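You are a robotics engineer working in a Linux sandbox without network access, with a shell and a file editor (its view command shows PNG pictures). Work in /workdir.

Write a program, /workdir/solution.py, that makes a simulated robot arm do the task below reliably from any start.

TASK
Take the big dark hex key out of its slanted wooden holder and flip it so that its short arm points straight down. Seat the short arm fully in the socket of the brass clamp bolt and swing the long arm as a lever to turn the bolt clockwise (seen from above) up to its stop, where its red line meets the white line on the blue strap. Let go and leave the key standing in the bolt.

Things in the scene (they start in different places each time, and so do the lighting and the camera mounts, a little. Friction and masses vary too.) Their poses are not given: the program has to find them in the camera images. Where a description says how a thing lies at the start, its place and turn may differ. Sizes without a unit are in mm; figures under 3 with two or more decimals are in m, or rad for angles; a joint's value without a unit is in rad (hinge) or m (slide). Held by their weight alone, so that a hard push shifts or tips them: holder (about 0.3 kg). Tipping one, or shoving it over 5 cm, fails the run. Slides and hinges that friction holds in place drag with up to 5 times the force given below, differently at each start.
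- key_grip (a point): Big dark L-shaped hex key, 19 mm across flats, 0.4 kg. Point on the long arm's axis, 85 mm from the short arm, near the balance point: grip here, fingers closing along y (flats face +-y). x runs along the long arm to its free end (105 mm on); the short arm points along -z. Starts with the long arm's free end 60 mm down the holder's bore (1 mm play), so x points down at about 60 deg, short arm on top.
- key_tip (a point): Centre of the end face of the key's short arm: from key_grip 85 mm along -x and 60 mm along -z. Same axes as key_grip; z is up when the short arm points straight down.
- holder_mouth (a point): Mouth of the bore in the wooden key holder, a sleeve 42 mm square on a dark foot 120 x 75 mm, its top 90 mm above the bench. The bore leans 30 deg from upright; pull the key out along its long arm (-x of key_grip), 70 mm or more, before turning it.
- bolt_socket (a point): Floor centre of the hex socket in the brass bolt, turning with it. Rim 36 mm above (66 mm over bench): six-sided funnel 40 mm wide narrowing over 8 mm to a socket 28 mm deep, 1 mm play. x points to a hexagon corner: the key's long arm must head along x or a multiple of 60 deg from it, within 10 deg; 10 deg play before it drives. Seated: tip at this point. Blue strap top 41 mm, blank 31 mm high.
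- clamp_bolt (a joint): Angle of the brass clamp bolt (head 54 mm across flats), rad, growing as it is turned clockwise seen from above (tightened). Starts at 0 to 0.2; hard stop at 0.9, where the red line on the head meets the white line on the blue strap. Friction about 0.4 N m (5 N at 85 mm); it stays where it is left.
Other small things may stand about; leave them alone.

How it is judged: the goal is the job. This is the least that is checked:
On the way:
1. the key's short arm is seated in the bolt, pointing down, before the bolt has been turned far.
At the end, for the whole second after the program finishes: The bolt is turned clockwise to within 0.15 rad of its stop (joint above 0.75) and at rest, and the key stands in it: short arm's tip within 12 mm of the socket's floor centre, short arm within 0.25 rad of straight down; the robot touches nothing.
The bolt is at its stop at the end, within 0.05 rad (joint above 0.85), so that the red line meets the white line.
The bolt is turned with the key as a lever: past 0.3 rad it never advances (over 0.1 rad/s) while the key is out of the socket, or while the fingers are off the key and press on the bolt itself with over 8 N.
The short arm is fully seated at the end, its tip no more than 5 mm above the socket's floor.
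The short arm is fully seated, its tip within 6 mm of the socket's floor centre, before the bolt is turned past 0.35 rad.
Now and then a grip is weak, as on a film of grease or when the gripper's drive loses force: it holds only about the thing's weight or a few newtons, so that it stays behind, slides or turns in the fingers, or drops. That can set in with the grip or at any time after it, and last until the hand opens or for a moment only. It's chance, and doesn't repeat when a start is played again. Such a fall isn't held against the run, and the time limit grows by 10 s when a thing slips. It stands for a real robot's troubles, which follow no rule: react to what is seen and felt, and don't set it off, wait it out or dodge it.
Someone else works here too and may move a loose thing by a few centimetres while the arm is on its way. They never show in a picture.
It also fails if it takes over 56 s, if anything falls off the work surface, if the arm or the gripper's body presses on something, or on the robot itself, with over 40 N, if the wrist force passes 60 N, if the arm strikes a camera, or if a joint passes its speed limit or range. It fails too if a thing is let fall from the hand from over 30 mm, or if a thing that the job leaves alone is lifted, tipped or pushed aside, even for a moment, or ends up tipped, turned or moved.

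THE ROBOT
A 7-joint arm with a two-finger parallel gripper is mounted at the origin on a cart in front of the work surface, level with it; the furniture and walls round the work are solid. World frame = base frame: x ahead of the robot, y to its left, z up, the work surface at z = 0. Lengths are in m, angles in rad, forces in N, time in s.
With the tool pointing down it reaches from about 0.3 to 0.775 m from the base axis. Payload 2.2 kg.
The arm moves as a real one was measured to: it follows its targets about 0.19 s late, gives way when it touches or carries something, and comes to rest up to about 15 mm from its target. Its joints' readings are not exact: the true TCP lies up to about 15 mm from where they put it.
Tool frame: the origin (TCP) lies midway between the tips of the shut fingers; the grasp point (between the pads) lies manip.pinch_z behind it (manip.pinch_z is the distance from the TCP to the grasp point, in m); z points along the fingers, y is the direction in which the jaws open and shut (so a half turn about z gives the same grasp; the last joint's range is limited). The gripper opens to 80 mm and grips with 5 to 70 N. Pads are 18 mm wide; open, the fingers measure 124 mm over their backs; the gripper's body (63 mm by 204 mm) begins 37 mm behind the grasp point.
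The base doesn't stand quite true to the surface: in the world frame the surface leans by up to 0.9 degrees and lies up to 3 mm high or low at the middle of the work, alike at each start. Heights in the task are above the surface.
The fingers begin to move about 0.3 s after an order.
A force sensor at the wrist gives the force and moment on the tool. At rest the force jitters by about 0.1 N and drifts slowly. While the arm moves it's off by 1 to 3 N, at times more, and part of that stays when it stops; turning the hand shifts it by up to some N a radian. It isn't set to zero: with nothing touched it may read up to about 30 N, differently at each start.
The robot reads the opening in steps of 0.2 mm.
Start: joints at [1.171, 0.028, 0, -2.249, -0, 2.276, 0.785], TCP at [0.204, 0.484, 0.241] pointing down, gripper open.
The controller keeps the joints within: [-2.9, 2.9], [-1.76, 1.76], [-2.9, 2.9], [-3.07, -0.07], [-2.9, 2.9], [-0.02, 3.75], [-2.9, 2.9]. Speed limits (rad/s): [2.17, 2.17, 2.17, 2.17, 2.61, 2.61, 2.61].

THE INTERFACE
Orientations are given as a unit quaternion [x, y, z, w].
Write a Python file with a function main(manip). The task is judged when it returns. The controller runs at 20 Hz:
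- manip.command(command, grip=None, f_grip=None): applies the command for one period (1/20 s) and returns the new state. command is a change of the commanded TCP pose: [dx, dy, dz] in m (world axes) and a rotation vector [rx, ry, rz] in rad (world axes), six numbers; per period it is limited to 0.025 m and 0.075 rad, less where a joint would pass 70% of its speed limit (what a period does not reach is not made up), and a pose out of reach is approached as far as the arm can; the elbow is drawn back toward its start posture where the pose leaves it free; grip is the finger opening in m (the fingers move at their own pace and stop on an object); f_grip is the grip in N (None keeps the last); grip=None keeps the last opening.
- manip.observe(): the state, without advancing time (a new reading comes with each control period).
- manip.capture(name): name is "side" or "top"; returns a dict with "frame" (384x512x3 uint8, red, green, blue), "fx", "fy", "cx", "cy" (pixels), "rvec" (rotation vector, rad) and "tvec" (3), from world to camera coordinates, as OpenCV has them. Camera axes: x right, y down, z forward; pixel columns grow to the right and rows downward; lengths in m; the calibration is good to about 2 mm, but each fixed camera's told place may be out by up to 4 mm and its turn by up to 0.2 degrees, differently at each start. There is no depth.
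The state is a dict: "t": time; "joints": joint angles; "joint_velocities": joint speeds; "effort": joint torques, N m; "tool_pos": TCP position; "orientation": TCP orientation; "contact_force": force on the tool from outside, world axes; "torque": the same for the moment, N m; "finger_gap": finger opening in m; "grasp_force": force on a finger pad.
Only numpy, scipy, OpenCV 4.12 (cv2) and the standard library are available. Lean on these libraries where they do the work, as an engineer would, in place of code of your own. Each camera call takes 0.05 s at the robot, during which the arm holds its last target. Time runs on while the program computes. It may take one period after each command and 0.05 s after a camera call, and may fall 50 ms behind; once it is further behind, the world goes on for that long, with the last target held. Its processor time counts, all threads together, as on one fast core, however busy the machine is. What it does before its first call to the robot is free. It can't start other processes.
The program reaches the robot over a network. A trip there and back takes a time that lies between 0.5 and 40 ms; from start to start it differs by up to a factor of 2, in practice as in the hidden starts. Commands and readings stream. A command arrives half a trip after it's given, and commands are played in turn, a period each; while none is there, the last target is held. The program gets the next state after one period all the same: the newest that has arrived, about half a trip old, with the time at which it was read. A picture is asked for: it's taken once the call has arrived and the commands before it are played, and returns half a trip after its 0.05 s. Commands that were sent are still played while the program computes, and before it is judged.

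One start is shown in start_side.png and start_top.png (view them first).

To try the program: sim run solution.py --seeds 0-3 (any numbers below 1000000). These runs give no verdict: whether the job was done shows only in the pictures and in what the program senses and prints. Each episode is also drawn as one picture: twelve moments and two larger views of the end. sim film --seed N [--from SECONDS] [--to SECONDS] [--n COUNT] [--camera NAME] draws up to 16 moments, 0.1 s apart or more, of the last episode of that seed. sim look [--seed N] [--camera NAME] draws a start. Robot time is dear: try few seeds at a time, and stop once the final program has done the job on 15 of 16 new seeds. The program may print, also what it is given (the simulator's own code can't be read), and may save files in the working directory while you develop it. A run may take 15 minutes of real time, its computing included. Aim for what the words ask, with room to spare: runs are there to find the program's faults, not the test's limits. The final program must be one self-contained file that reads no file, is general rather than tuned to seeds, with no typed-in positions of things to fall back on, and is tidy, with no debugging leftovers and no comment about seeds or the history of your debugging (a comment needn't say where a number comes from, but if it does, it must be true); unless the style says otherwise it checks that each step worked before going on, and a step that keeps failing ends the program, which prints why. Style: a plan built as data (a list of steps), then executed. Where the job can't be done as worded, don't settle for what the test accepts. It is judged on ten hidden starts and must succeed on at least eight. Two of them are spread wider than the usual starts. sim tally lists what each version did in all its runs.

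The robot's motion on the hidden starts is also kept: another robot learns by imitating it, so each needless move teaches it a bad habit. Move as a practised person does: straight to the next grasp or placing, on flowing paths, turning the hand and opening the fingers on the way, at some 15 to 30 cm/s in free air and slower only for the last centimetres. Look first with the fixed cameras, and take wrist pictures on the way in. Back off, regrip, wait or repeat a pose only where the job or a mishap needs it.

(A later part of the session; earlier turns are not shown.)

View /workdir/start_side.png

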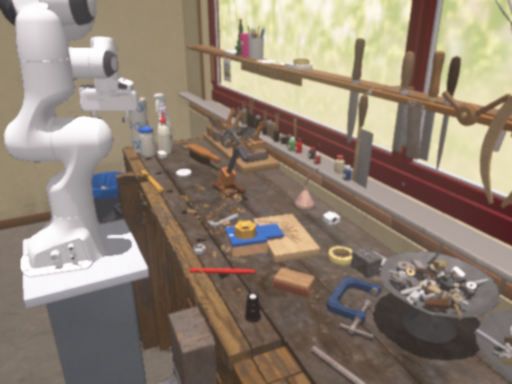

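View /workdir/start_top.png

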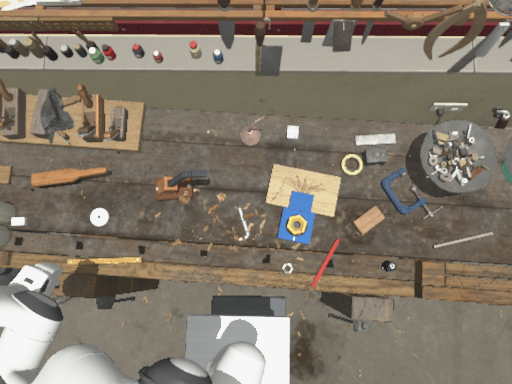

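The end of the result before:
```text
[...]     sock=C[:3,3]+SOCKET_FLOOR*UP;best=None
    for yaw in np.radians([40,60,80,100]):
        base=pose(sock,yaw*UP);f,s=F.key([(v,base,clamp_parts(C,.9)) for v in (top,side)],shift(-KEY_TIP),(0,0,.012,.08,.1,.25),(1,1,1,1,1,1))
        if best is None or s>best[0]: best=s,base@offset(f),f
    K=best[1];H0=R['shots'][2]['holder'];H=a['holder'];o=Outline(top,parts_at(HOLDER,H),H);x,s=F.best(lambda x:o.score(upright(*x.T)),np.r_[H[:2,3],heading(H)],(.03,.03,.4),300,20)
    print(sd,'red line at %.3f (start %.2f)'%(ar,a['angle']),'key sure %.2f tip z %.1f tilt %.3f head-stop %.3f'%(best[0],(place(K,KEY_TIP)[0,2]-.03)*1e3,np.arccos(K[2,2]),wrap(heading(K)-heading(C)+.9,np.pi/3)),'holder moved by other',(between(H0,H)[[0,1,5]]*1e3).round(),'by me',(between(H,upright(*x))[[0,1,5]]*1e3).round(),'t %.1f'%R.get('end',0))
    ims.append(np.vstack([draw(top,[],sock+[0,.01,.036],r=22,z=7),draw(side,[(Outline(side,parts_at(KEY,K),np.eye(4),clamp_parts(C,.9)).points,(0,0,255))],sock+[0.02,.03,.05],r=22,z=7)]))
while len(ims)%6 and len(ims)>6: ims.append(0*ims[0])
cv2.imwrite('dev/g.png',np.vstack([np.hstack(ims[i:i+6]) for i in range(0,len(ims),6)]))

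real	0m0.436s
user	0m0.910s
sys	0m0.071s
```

```bash
cd /workdir; python3 - <<'E'
import pickle,glob
for f in sorted(glob.glob('data/run*.pkl')):
    R=pickle.load(open(f,'rb'))
    print(f[8:-4],[tuple(round(float(x),2) for x in n[2:5]) for n in R['notes'] if n[1]=='stop' and n[4] is not None],end='; ')
E
echo; sim run solution.py --seeds 200-203
```

```text
0 []; 1 [(-0.05, 2.08, 1.14)]; 10 [(-0.08, 1.73, 0.92)]; 105 [(-0.05, 2.2, 1.25)]; 11 [(-0.06, 2.16, 1.33)]; 119 [(-0.13, 1.92, 1.11)]; 12 [(-0.07, 1.71, 0.85)]; 13 [(-0.07, 1.71, 0.9)]; 14 [(-0.07, 2.01, 1.13)]; 15 [(-0.07, 2.11, 1.2)]; 16 [(-0.07, 2.15, 1.28)]; 17 [(-0.05, 2.31, 1.47)]; 2 [(-0.05, 2.09, 1.24)]; 20 [(-0.06, 2.25, 1.4)]; 21 []; 22 []; 23 [(-0.05, 2.48, 1.55)]; 24 [(-0.08, 2.08, 1.23)]; 25 [(-0.06, 1.62, 0.63)]; 26 [(-0.08, 2.14, 1.11)]; 27 [(-0.06, 2.13, 1.27)]; 28 [(-0.06, 2.17, 1.24)]; 3 [(-0.05, 2.12, 1.26)]; 4 [(-0.06, 2.11, 1.23)]; 5 [(-0.06, 1.76, 0.86)]; 6 [(-0.06, 1.97, 1.06)]; 7 [(-0.07, 2.07, 1.16)]; 8 [(-0.07, 2.18, 1.23)]; 9 [(-0.07, 2.29, 1.34)]; 
seed 200: ran (16.63 s)
  peaks (forces smoothed over 0.04 s; joint_speed as a share of its limit): {'wrist_N': 13.94, 'joint_speed': 0.53}
  printed:
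    Done: the bolt is at its stop and the key stands in it.
seed 201: ran (16.79 s)
  peaks (forces smoothed over 0.04 s; joint_speed as a share of its limit): {'wrist_N': 9.02, 'joint_speed': 0.55}
  printed:
    Done: the bolt is at its stop and the key stands in it.
seed 202: ran (18.24 s)
  peaks (forces smoothed over 0.04 s; joint_speed as a share of its limit): {'wrist_N': 10.85, 'joint_speed': 0.54}
  printed:
    Done: the bolt is at its stop and the key stands in it.
seed 203: ran (17.38 s)
  peaks (forces smoothed over 0.04 s; joint_speed as a share of its limit): {'wrist_N': 9.85, 'joint_speed': 0.58}
  printed:
    Done: the bolt is at its stop and the key stands in it.
seed 200 drawn, picture: /workdir/pics/film_80_200.png
seed 201 drawn, picture: /workdir/pics/film_80_201.png
seed 202 drawn, picture: /workdir/pics/film_80_202.png
seed 203 drawn, picture: /workdir/pics/film_80_203.png
4 run
```

View /workdir/pics/film_80_200.png

```bash
cd /workdir; sim run solution.py --seeds 204-207
```

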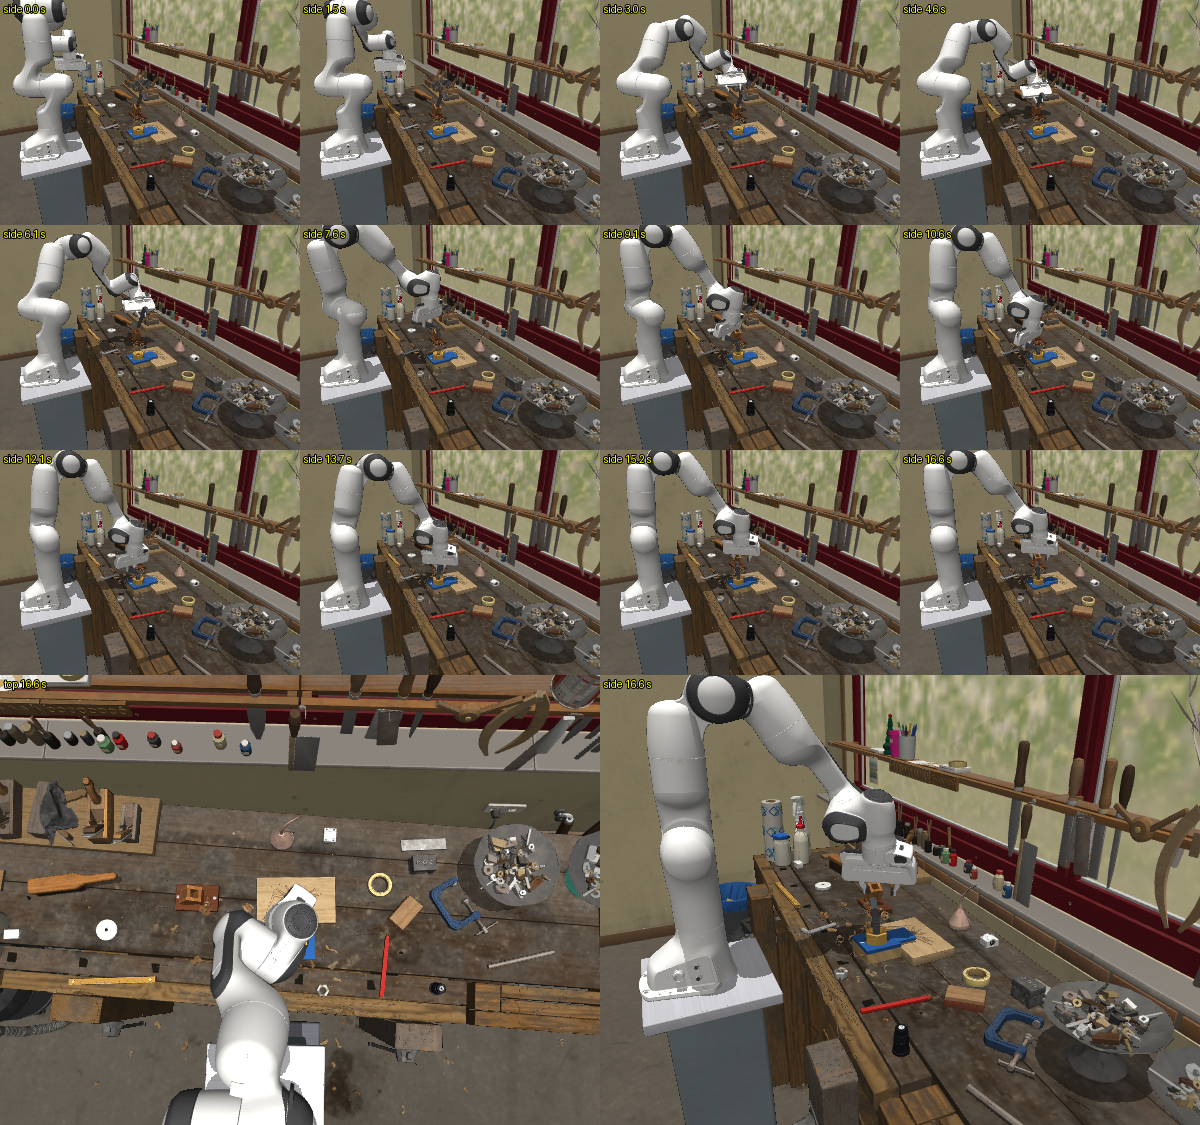

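```text
seed 204: ran (21.07 s)
  peaks (forces smoothed over 0.04 s; joint_speed as a share of its limit): {'wrist_N': 8.33, 'joint_speed': 0.25}
  printed:
    Done: the bolt is at its stop and the key stands in it.
seed 205: ran (16.39 s)
  peaks (forces smoothed over 0.04 s; joint_speed as a share of its limit): {'wrist_N': 12.84, 'joint_speed': 0.54}
  printed:
    Done: the bolt is at its stop and the key stands in it.
seed 206: ran (15.93 s)
  peaks (forces smoothed over 0.04 s; joint_speed as a share of its limit): {'wrist_N': 10.05, 'joint_speed': 0.59}
  printed:
    Done: the bolt is at its stop and the key stands in it.
seed 207: ran (17.69 s)
  peaks (forces smoothed over 0.04 s; joint_speed as a share of its limit): {'wrist_N': 11.71, 'joint_speed': 0.6}
  printed:
    Done: the bolt is at its stop and the key stands in it.
seed 204 drawn, picture: /workdir/pics/film_84_204.png
seed 205 drawn, picture: /workdir/pics/film_84_205.png
seed 206 drawn, picture: /workdir/pics/film_84_206.png
seed 207 drawn, picture: /workdir/pics/film_84_207.png
4 run
```

View /workdir/pics/film_84_204.png

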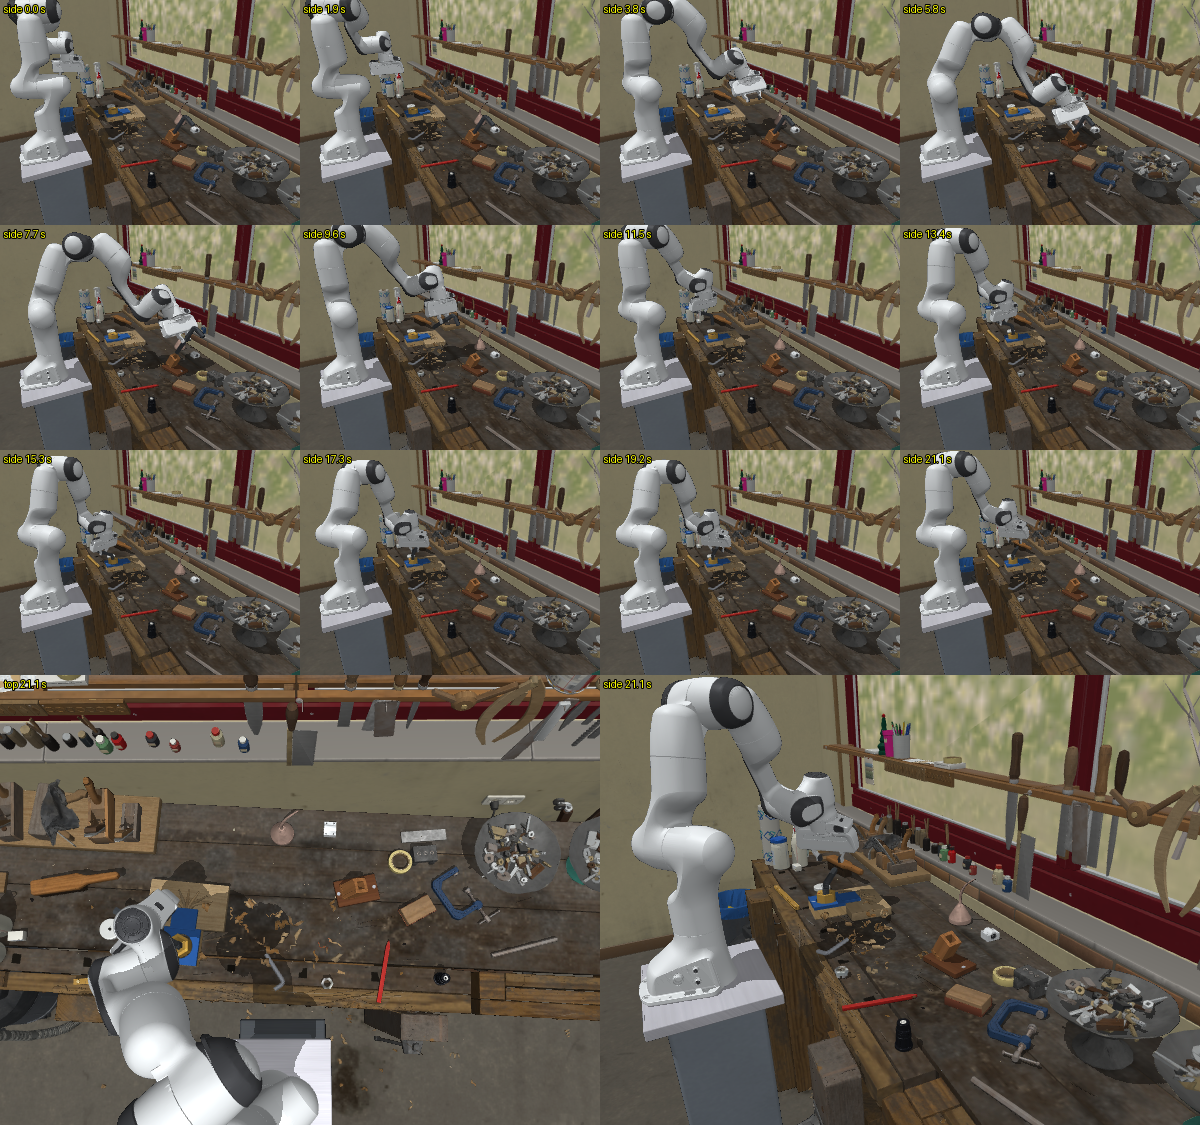

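```bash
cd /workdir; sim run solution.py --seeds 208-211
```

```text
seed 208: ran (16.69 s)
  peaks (forces smoothed over 0.04 s; joint_speed as a share of its limit): {'wrist_N': 13.39, 'joint_speed': 0.55}
  printed:
    Done: the bolt is at its stop and the key stands in it.
seed 209: ran (19.09 s)
  peaks (forces smoothed over 0.04 s; joint_speed as a share of its limit): {'wrist_N': 8.08, 'joint_speed': 0.28}
  printed:
    Done: the bolt is at its stop and the key stands in it.
seed 210: ran (17.88 s)
  peaks (forces smoothed over 0.04 s; joint_speed as a share of its limit): {'wrist_N': 9.88, 'joint_speed': 0.47}
  printed:
    Done: the bolt is at its stop and the key stands in it.
seed 211: ran (16.74 s)
  peaks (forces smoothed over 0.04 s; joint_speed as a share of its limit): {'wrist_N': 12.25, 'joint_speed': 0.44}
  printed:
    Done: the bolt is at its stop and the key stands in it.
seed 208 drawn, picture: /workdir/pics/film_88_208.png
seed 209 drawn, picture: /workdir/pics/film_88_209.png
seed 210 drawn, picture: /workdir/pics/film_88_210.png
seed 211 drawn, picture: /workdir/pics/film_88_211.png
4 run
```

```bash
cd /workdir; sim run solution.py --seeds 212-215; sim tally | tail -4
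python3 - <<'E'
import cv2,glob,numpy as np
ims=[]
for s in range(200,216):
    f=glob.glob(f'pics/film_*_{s}.png')[-1]; im=cv2.imread(f)[675:,600:]
    r=im.astype(int); m=((r[...,0]>r[...,2]+70)&(r[...,0]>110)); m[:, :190]=0; m[:, 400:]=0; m[:190]=0; m[330:]=0
    m=cv2.blur(m.astype(np.float32),(35,13)); y,x=np.unravel_index(m.argmax(),m.shape)
    c=cv2.resize(im[y-70:y+25,x-55:x+55],None,fx=3.2,fy=3.2,interpolation=cv2.INTER_CUBIC); cv2.putText(c,str(s),(4,20),0,.7,(0,255,255),2); ims.append(c)
cv2.imwrite('dev/g.png',np.vstack([np.hstack(ims[i:i+4]) for i in range(0,16,4)]))
E
```

View /workdir/dev/g.png

```text
seed 212: ran (19.07 s)
  peaks (forces smoothed over 0.04 s; joint_speed as a share of its limit): {'wrist_N': 10.8, 'joint_speed': 0.27}
  printed:
    Done: the bolt is at its stop and the key stands in it.
seed 213: ran (17.24 s)
  peaks (forces smoothed over 0.04 s; joint_speed as a share of its limit): {'wrist_N': 11.57, 'joint_speed': 0.57}
  printed:
    Done: the bolt is at its stop and the key stands in it.
seed 214: ran (17.09 s)
  peaks (forces smoothed over 0.04 s; joint_speed as a share of its limit): {'wrist_N': 10.09, 'joint_speed': 0.57}
  printed:
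    Done: the bolt is at its stop and the key stands in it.
seed 215: ran (16.99 s)
  peaks (forces smoothed over 0.04 s; joint_speed as a share of its limit): {'wrist_N': 10.08, 'joint_speed': 0.56}
  printed:
    Done: the bolt is at its stop and the key stands in it.
seed 212 drawn, picture: /workdir/pics/film_92_212.png
seed 213 drawn, picture: /workdir/pics/film_92_213.png
seed 214 drawn, picture: /workdir/pics/film_92_214.png
seed 215 drawn, picture: /workdir/pics/film_92_215.png
4 run
version 19, dev/run.py: 1 runs, on seeds 119; peak wrist force 11 N, highest fall 12 mm, largest shift of a thing to be left alone 7 mm
version 20, dev/run.py: 1 runs, on seeds 105; peak wrist force 21 N, highest fall 63 mm, largest shift of a thing to be left alone 50 mm
version 21, dev/run.py: 1 runs, on seeds 22; peak wrist force 4 N, highest fall 134 mm, largest shift of a thing to be left alone 43 mm
version 22, solution.py as it stands: 16 runs, on seeds 200-215; peak wrist force 14 N, highest fall 0 mm, largest shift of a thing to be left alone 5 mm
Traceback (most recent call last):
  File "<stdin>", line 7, in <module>
cv2.error: OpenCV(4.12.0) /io/opencv/modules/imgproc/src/resize.cpp:4208: error: (-215:Assertion failed) !ssize.empty() in function 'resize'
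```

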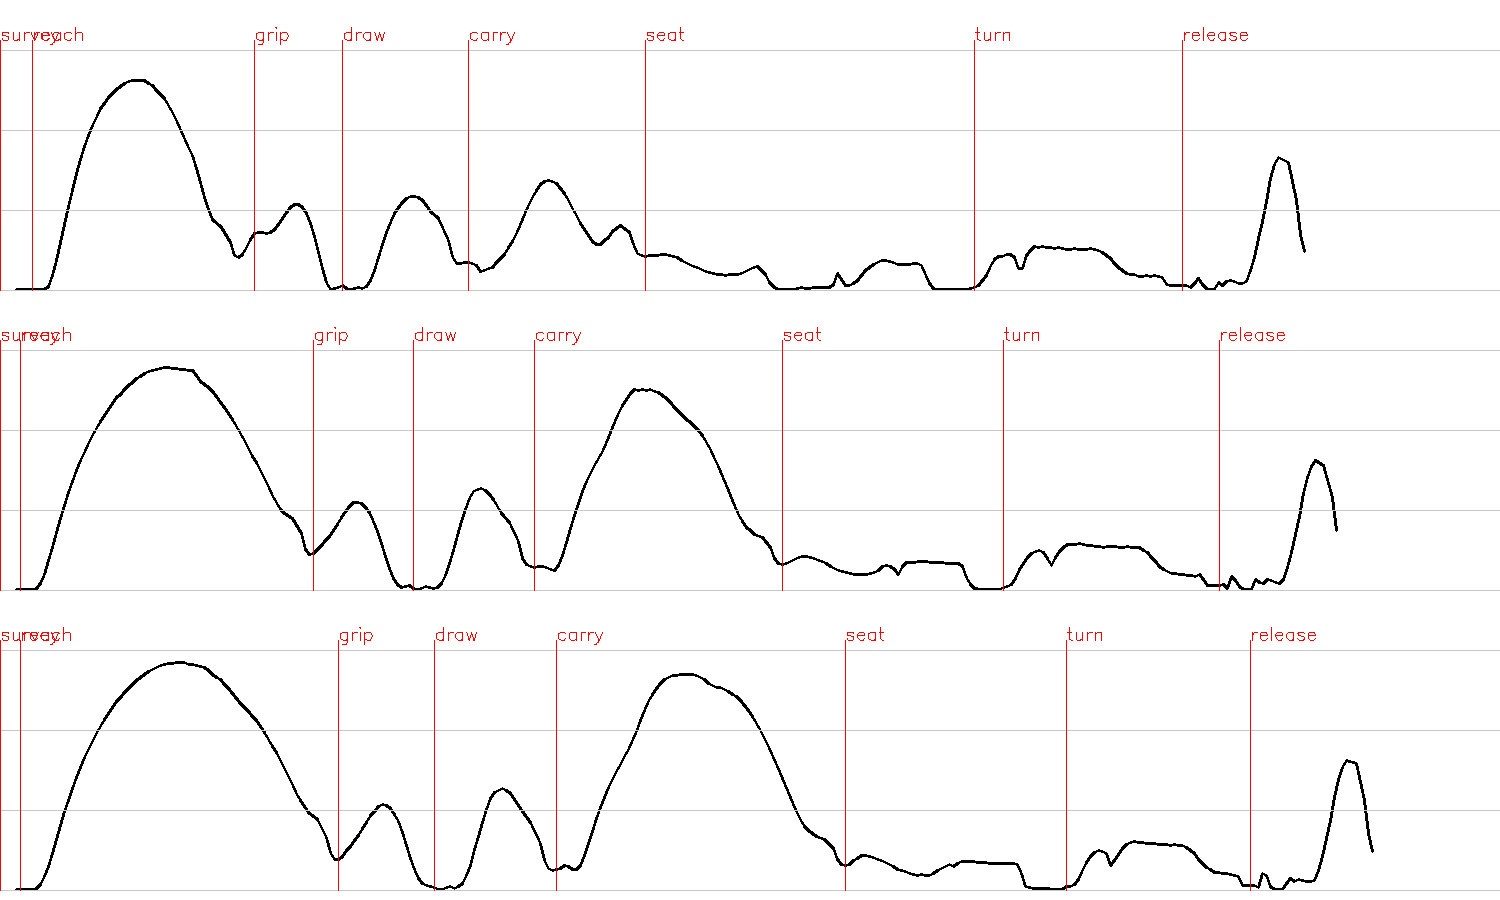

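```bash
cd /workdir; python3 - <<'E'
import cv2,glob,numpy as np
ims=[]
for s in range(200,216):
    f=glob.glob(f'pics/film_*_{s}.png')[-1]; im=cv2.imread(f)[675:,600:]
    r=im.astype(int); m=((r[...,0]>r[...,2]*1.8+10)&(r[...,0]>50)); m[:, :195]=0; m[:, 400:]=0; m[:190]=0; m[330:]=0
    m=cv2.blur(m.astype(np.float32),(35,13)); y,x=np.unravel_index(m.argmax(),m.shape)
    if m.max()==0: y,x=250,280
    c=cv2.resize(im[y-70:y+25,x-55:x+55],None,fx=3.2,fy=3.2,interpolation=cv2.INTER_CUBIC); cv2.putText(c,str(s),(4,20),0,.7,(0,255,255),2); ims.append(c)
cv2.imwrite('dev/end.png',np.vstack([np.hstack(ims[i:i+4]) for i in range(0,16,4)]))
E
sim film --seed 200 --from 0 --to 8 --n 2 --camera top; sim film --help
```

View /workdir/dev/end.png

```text
picture: /workdir/pics/part_1_200.png
usage: sim film [-h] [--seed SEED] [--from START] [--to STOP] [--n N]
                [--camera CAMERA]

options:
  -h, --help       show this help message and exit
  --seed SEED
  --from START
  --to STOP
  --n N
  --camera CAMERA
```

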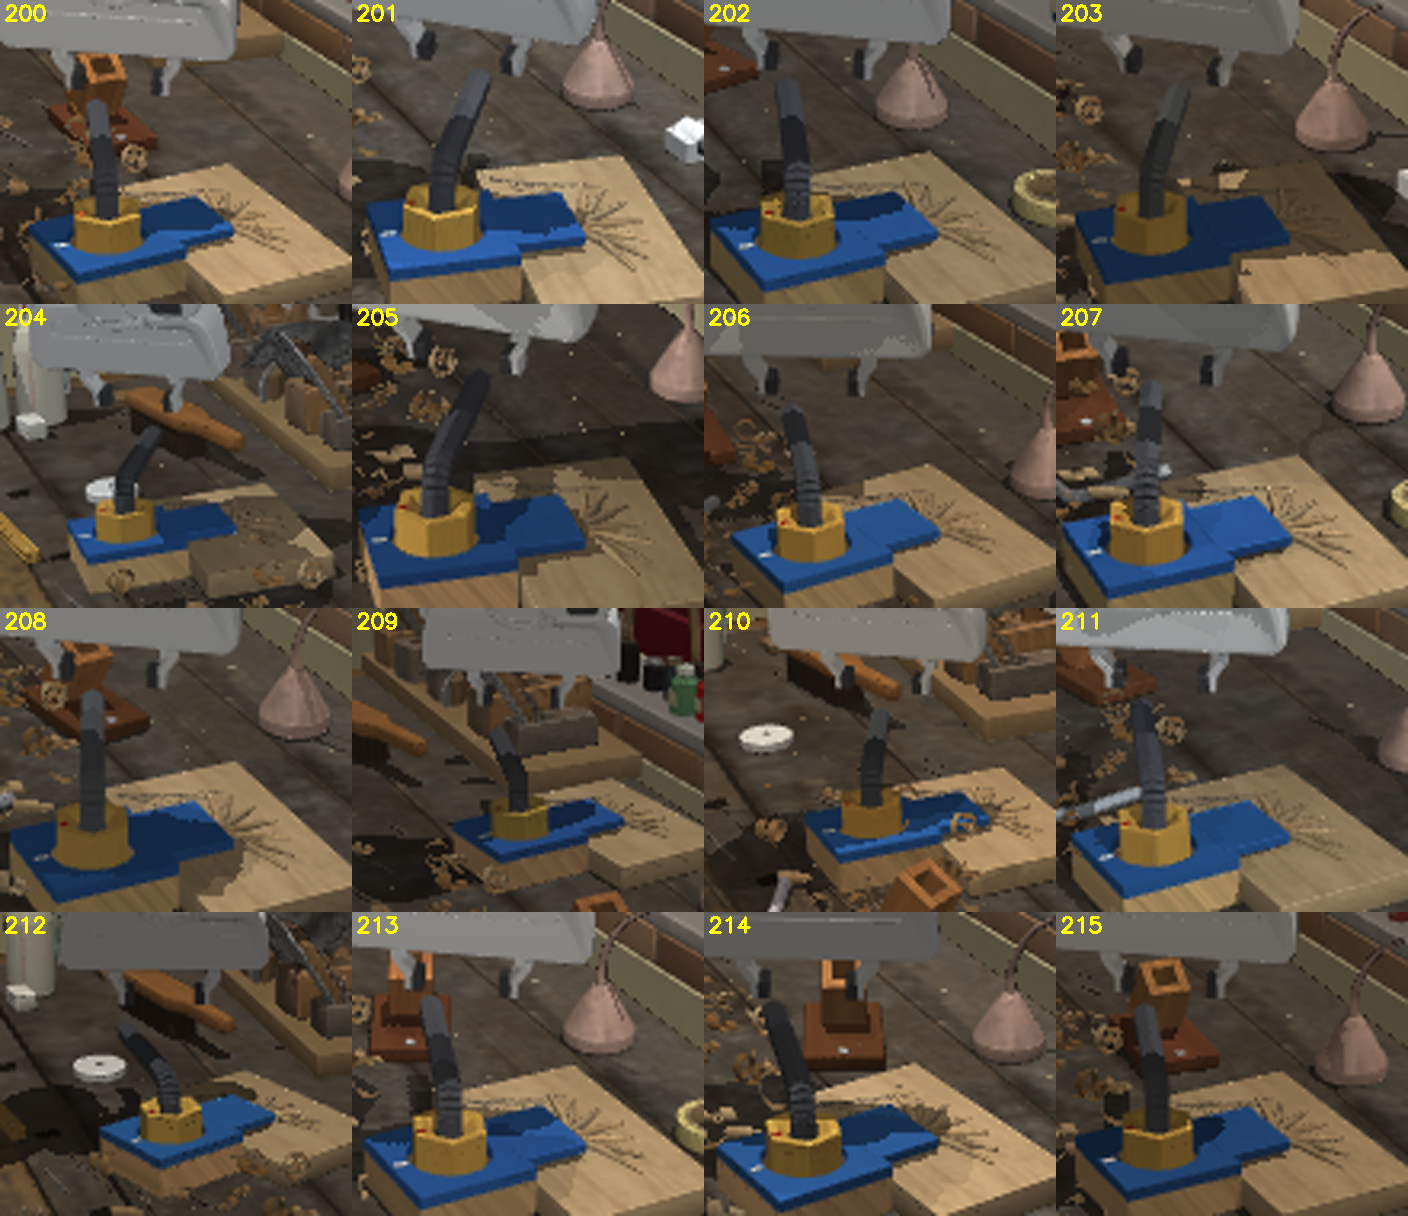

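```bash
cd /workdir; for s in $(seq 200 215); do sim film --seed $s --from 0 --to 15.5 --n 2 --camera side >/dev/null; done; ls pics/part_*_2[01]?.png; python3 - <<'E'
import cv2,glob,numpy as np,os
ims=[]
for s in range(200,216):
    f=max(glob.glob(f'pics/part_*_{s}.png'),key=os.path.getmtime); im=cv2.imread(f)
    if s==200: print(im.shape)
E
```

```text
pics/part_10_208.png
pics/part_11_209.png
pics/part_12_210.png
pics/part_13_211.png
pics/part_14_212.png
pics/part_15_213.png
pics/part_16_214.png
pics/part_17_215.png
pics/part_1_200.png
pics/part_2_200.png
pics/part_3_201.png
pics/part_4_202.png
pics/part_5_203.png
pics/part_6_204.png
pics/part_7_205.png
pics/part_8_206.png
pics/part_9_207.png
(450, 1200, 3)
```

```bash
cd /workdir; python3 - <<'E'
import cv2,glob,numpy as np,os
ims=[]
for s in range(200,216):
    f=max(glob.glob(f'pics/part_*_{s}.png'),key=os.path.getmtime); im=cv2.imread(f)
    a=cv2.cvtColor(im[:,:600],cv2.COLOR_BGR2GRAY); b=cv2.cvtColor(im[:,600:],cv2.COLOR_BGR2GRAY)
    c=np.dstack([b,b,a])[180:380,170:460]; c=cv2.convertScaleAbs(cv2.resize(c,None,fx=1.6,fy=1.6,interpolation=cv2.INTER_CUBIC),alpha=1.7)
    cv2.putText(c,str(s),(4,20),0,.7,(0,255,255),2); ims.append(c)
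cv2.imwrite('dev/end.png',np.vstack([np.hstack(ims[i:i+4]) for i in range(0,16,4)]))
E
```

View /workdir/dev/end.png

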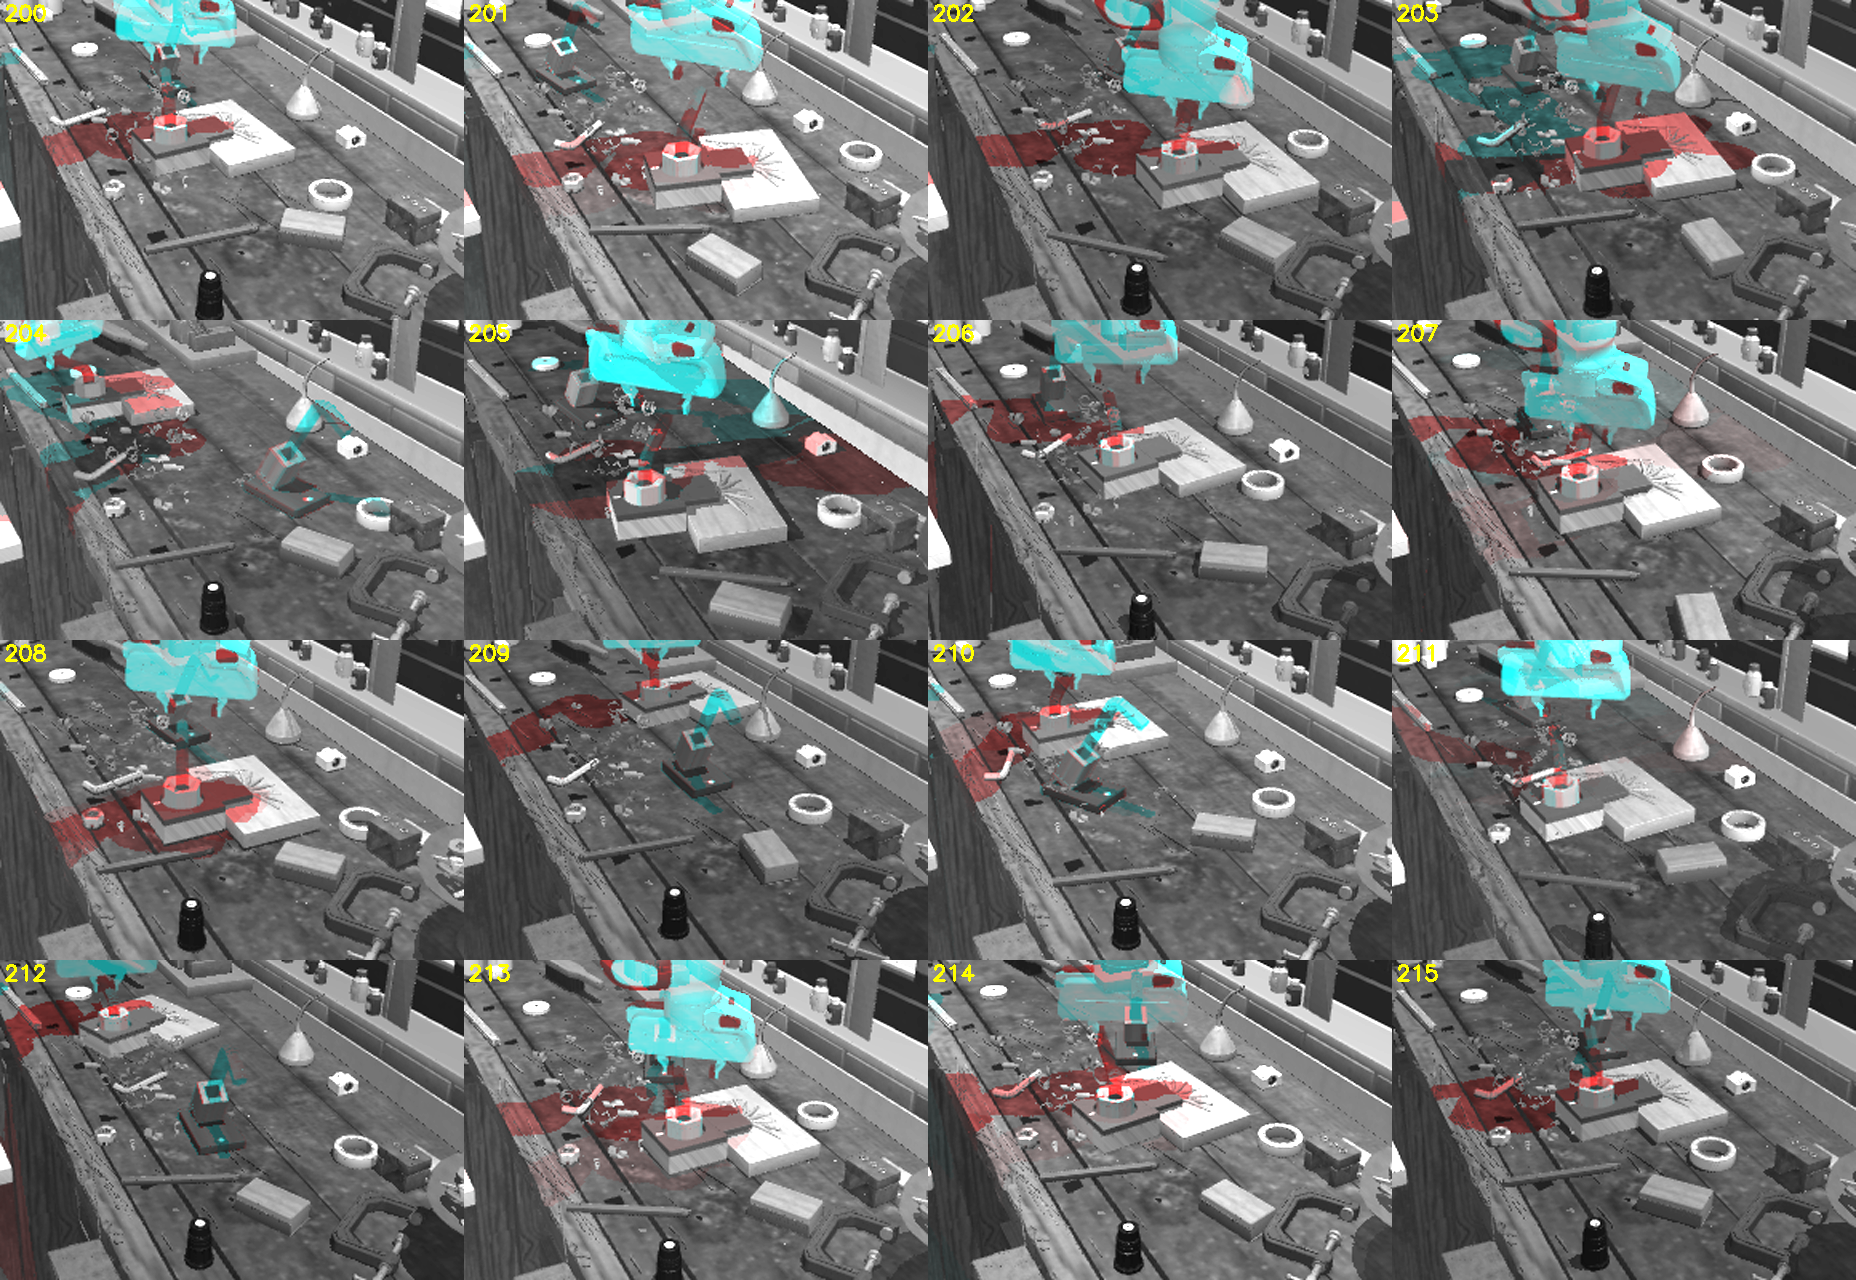

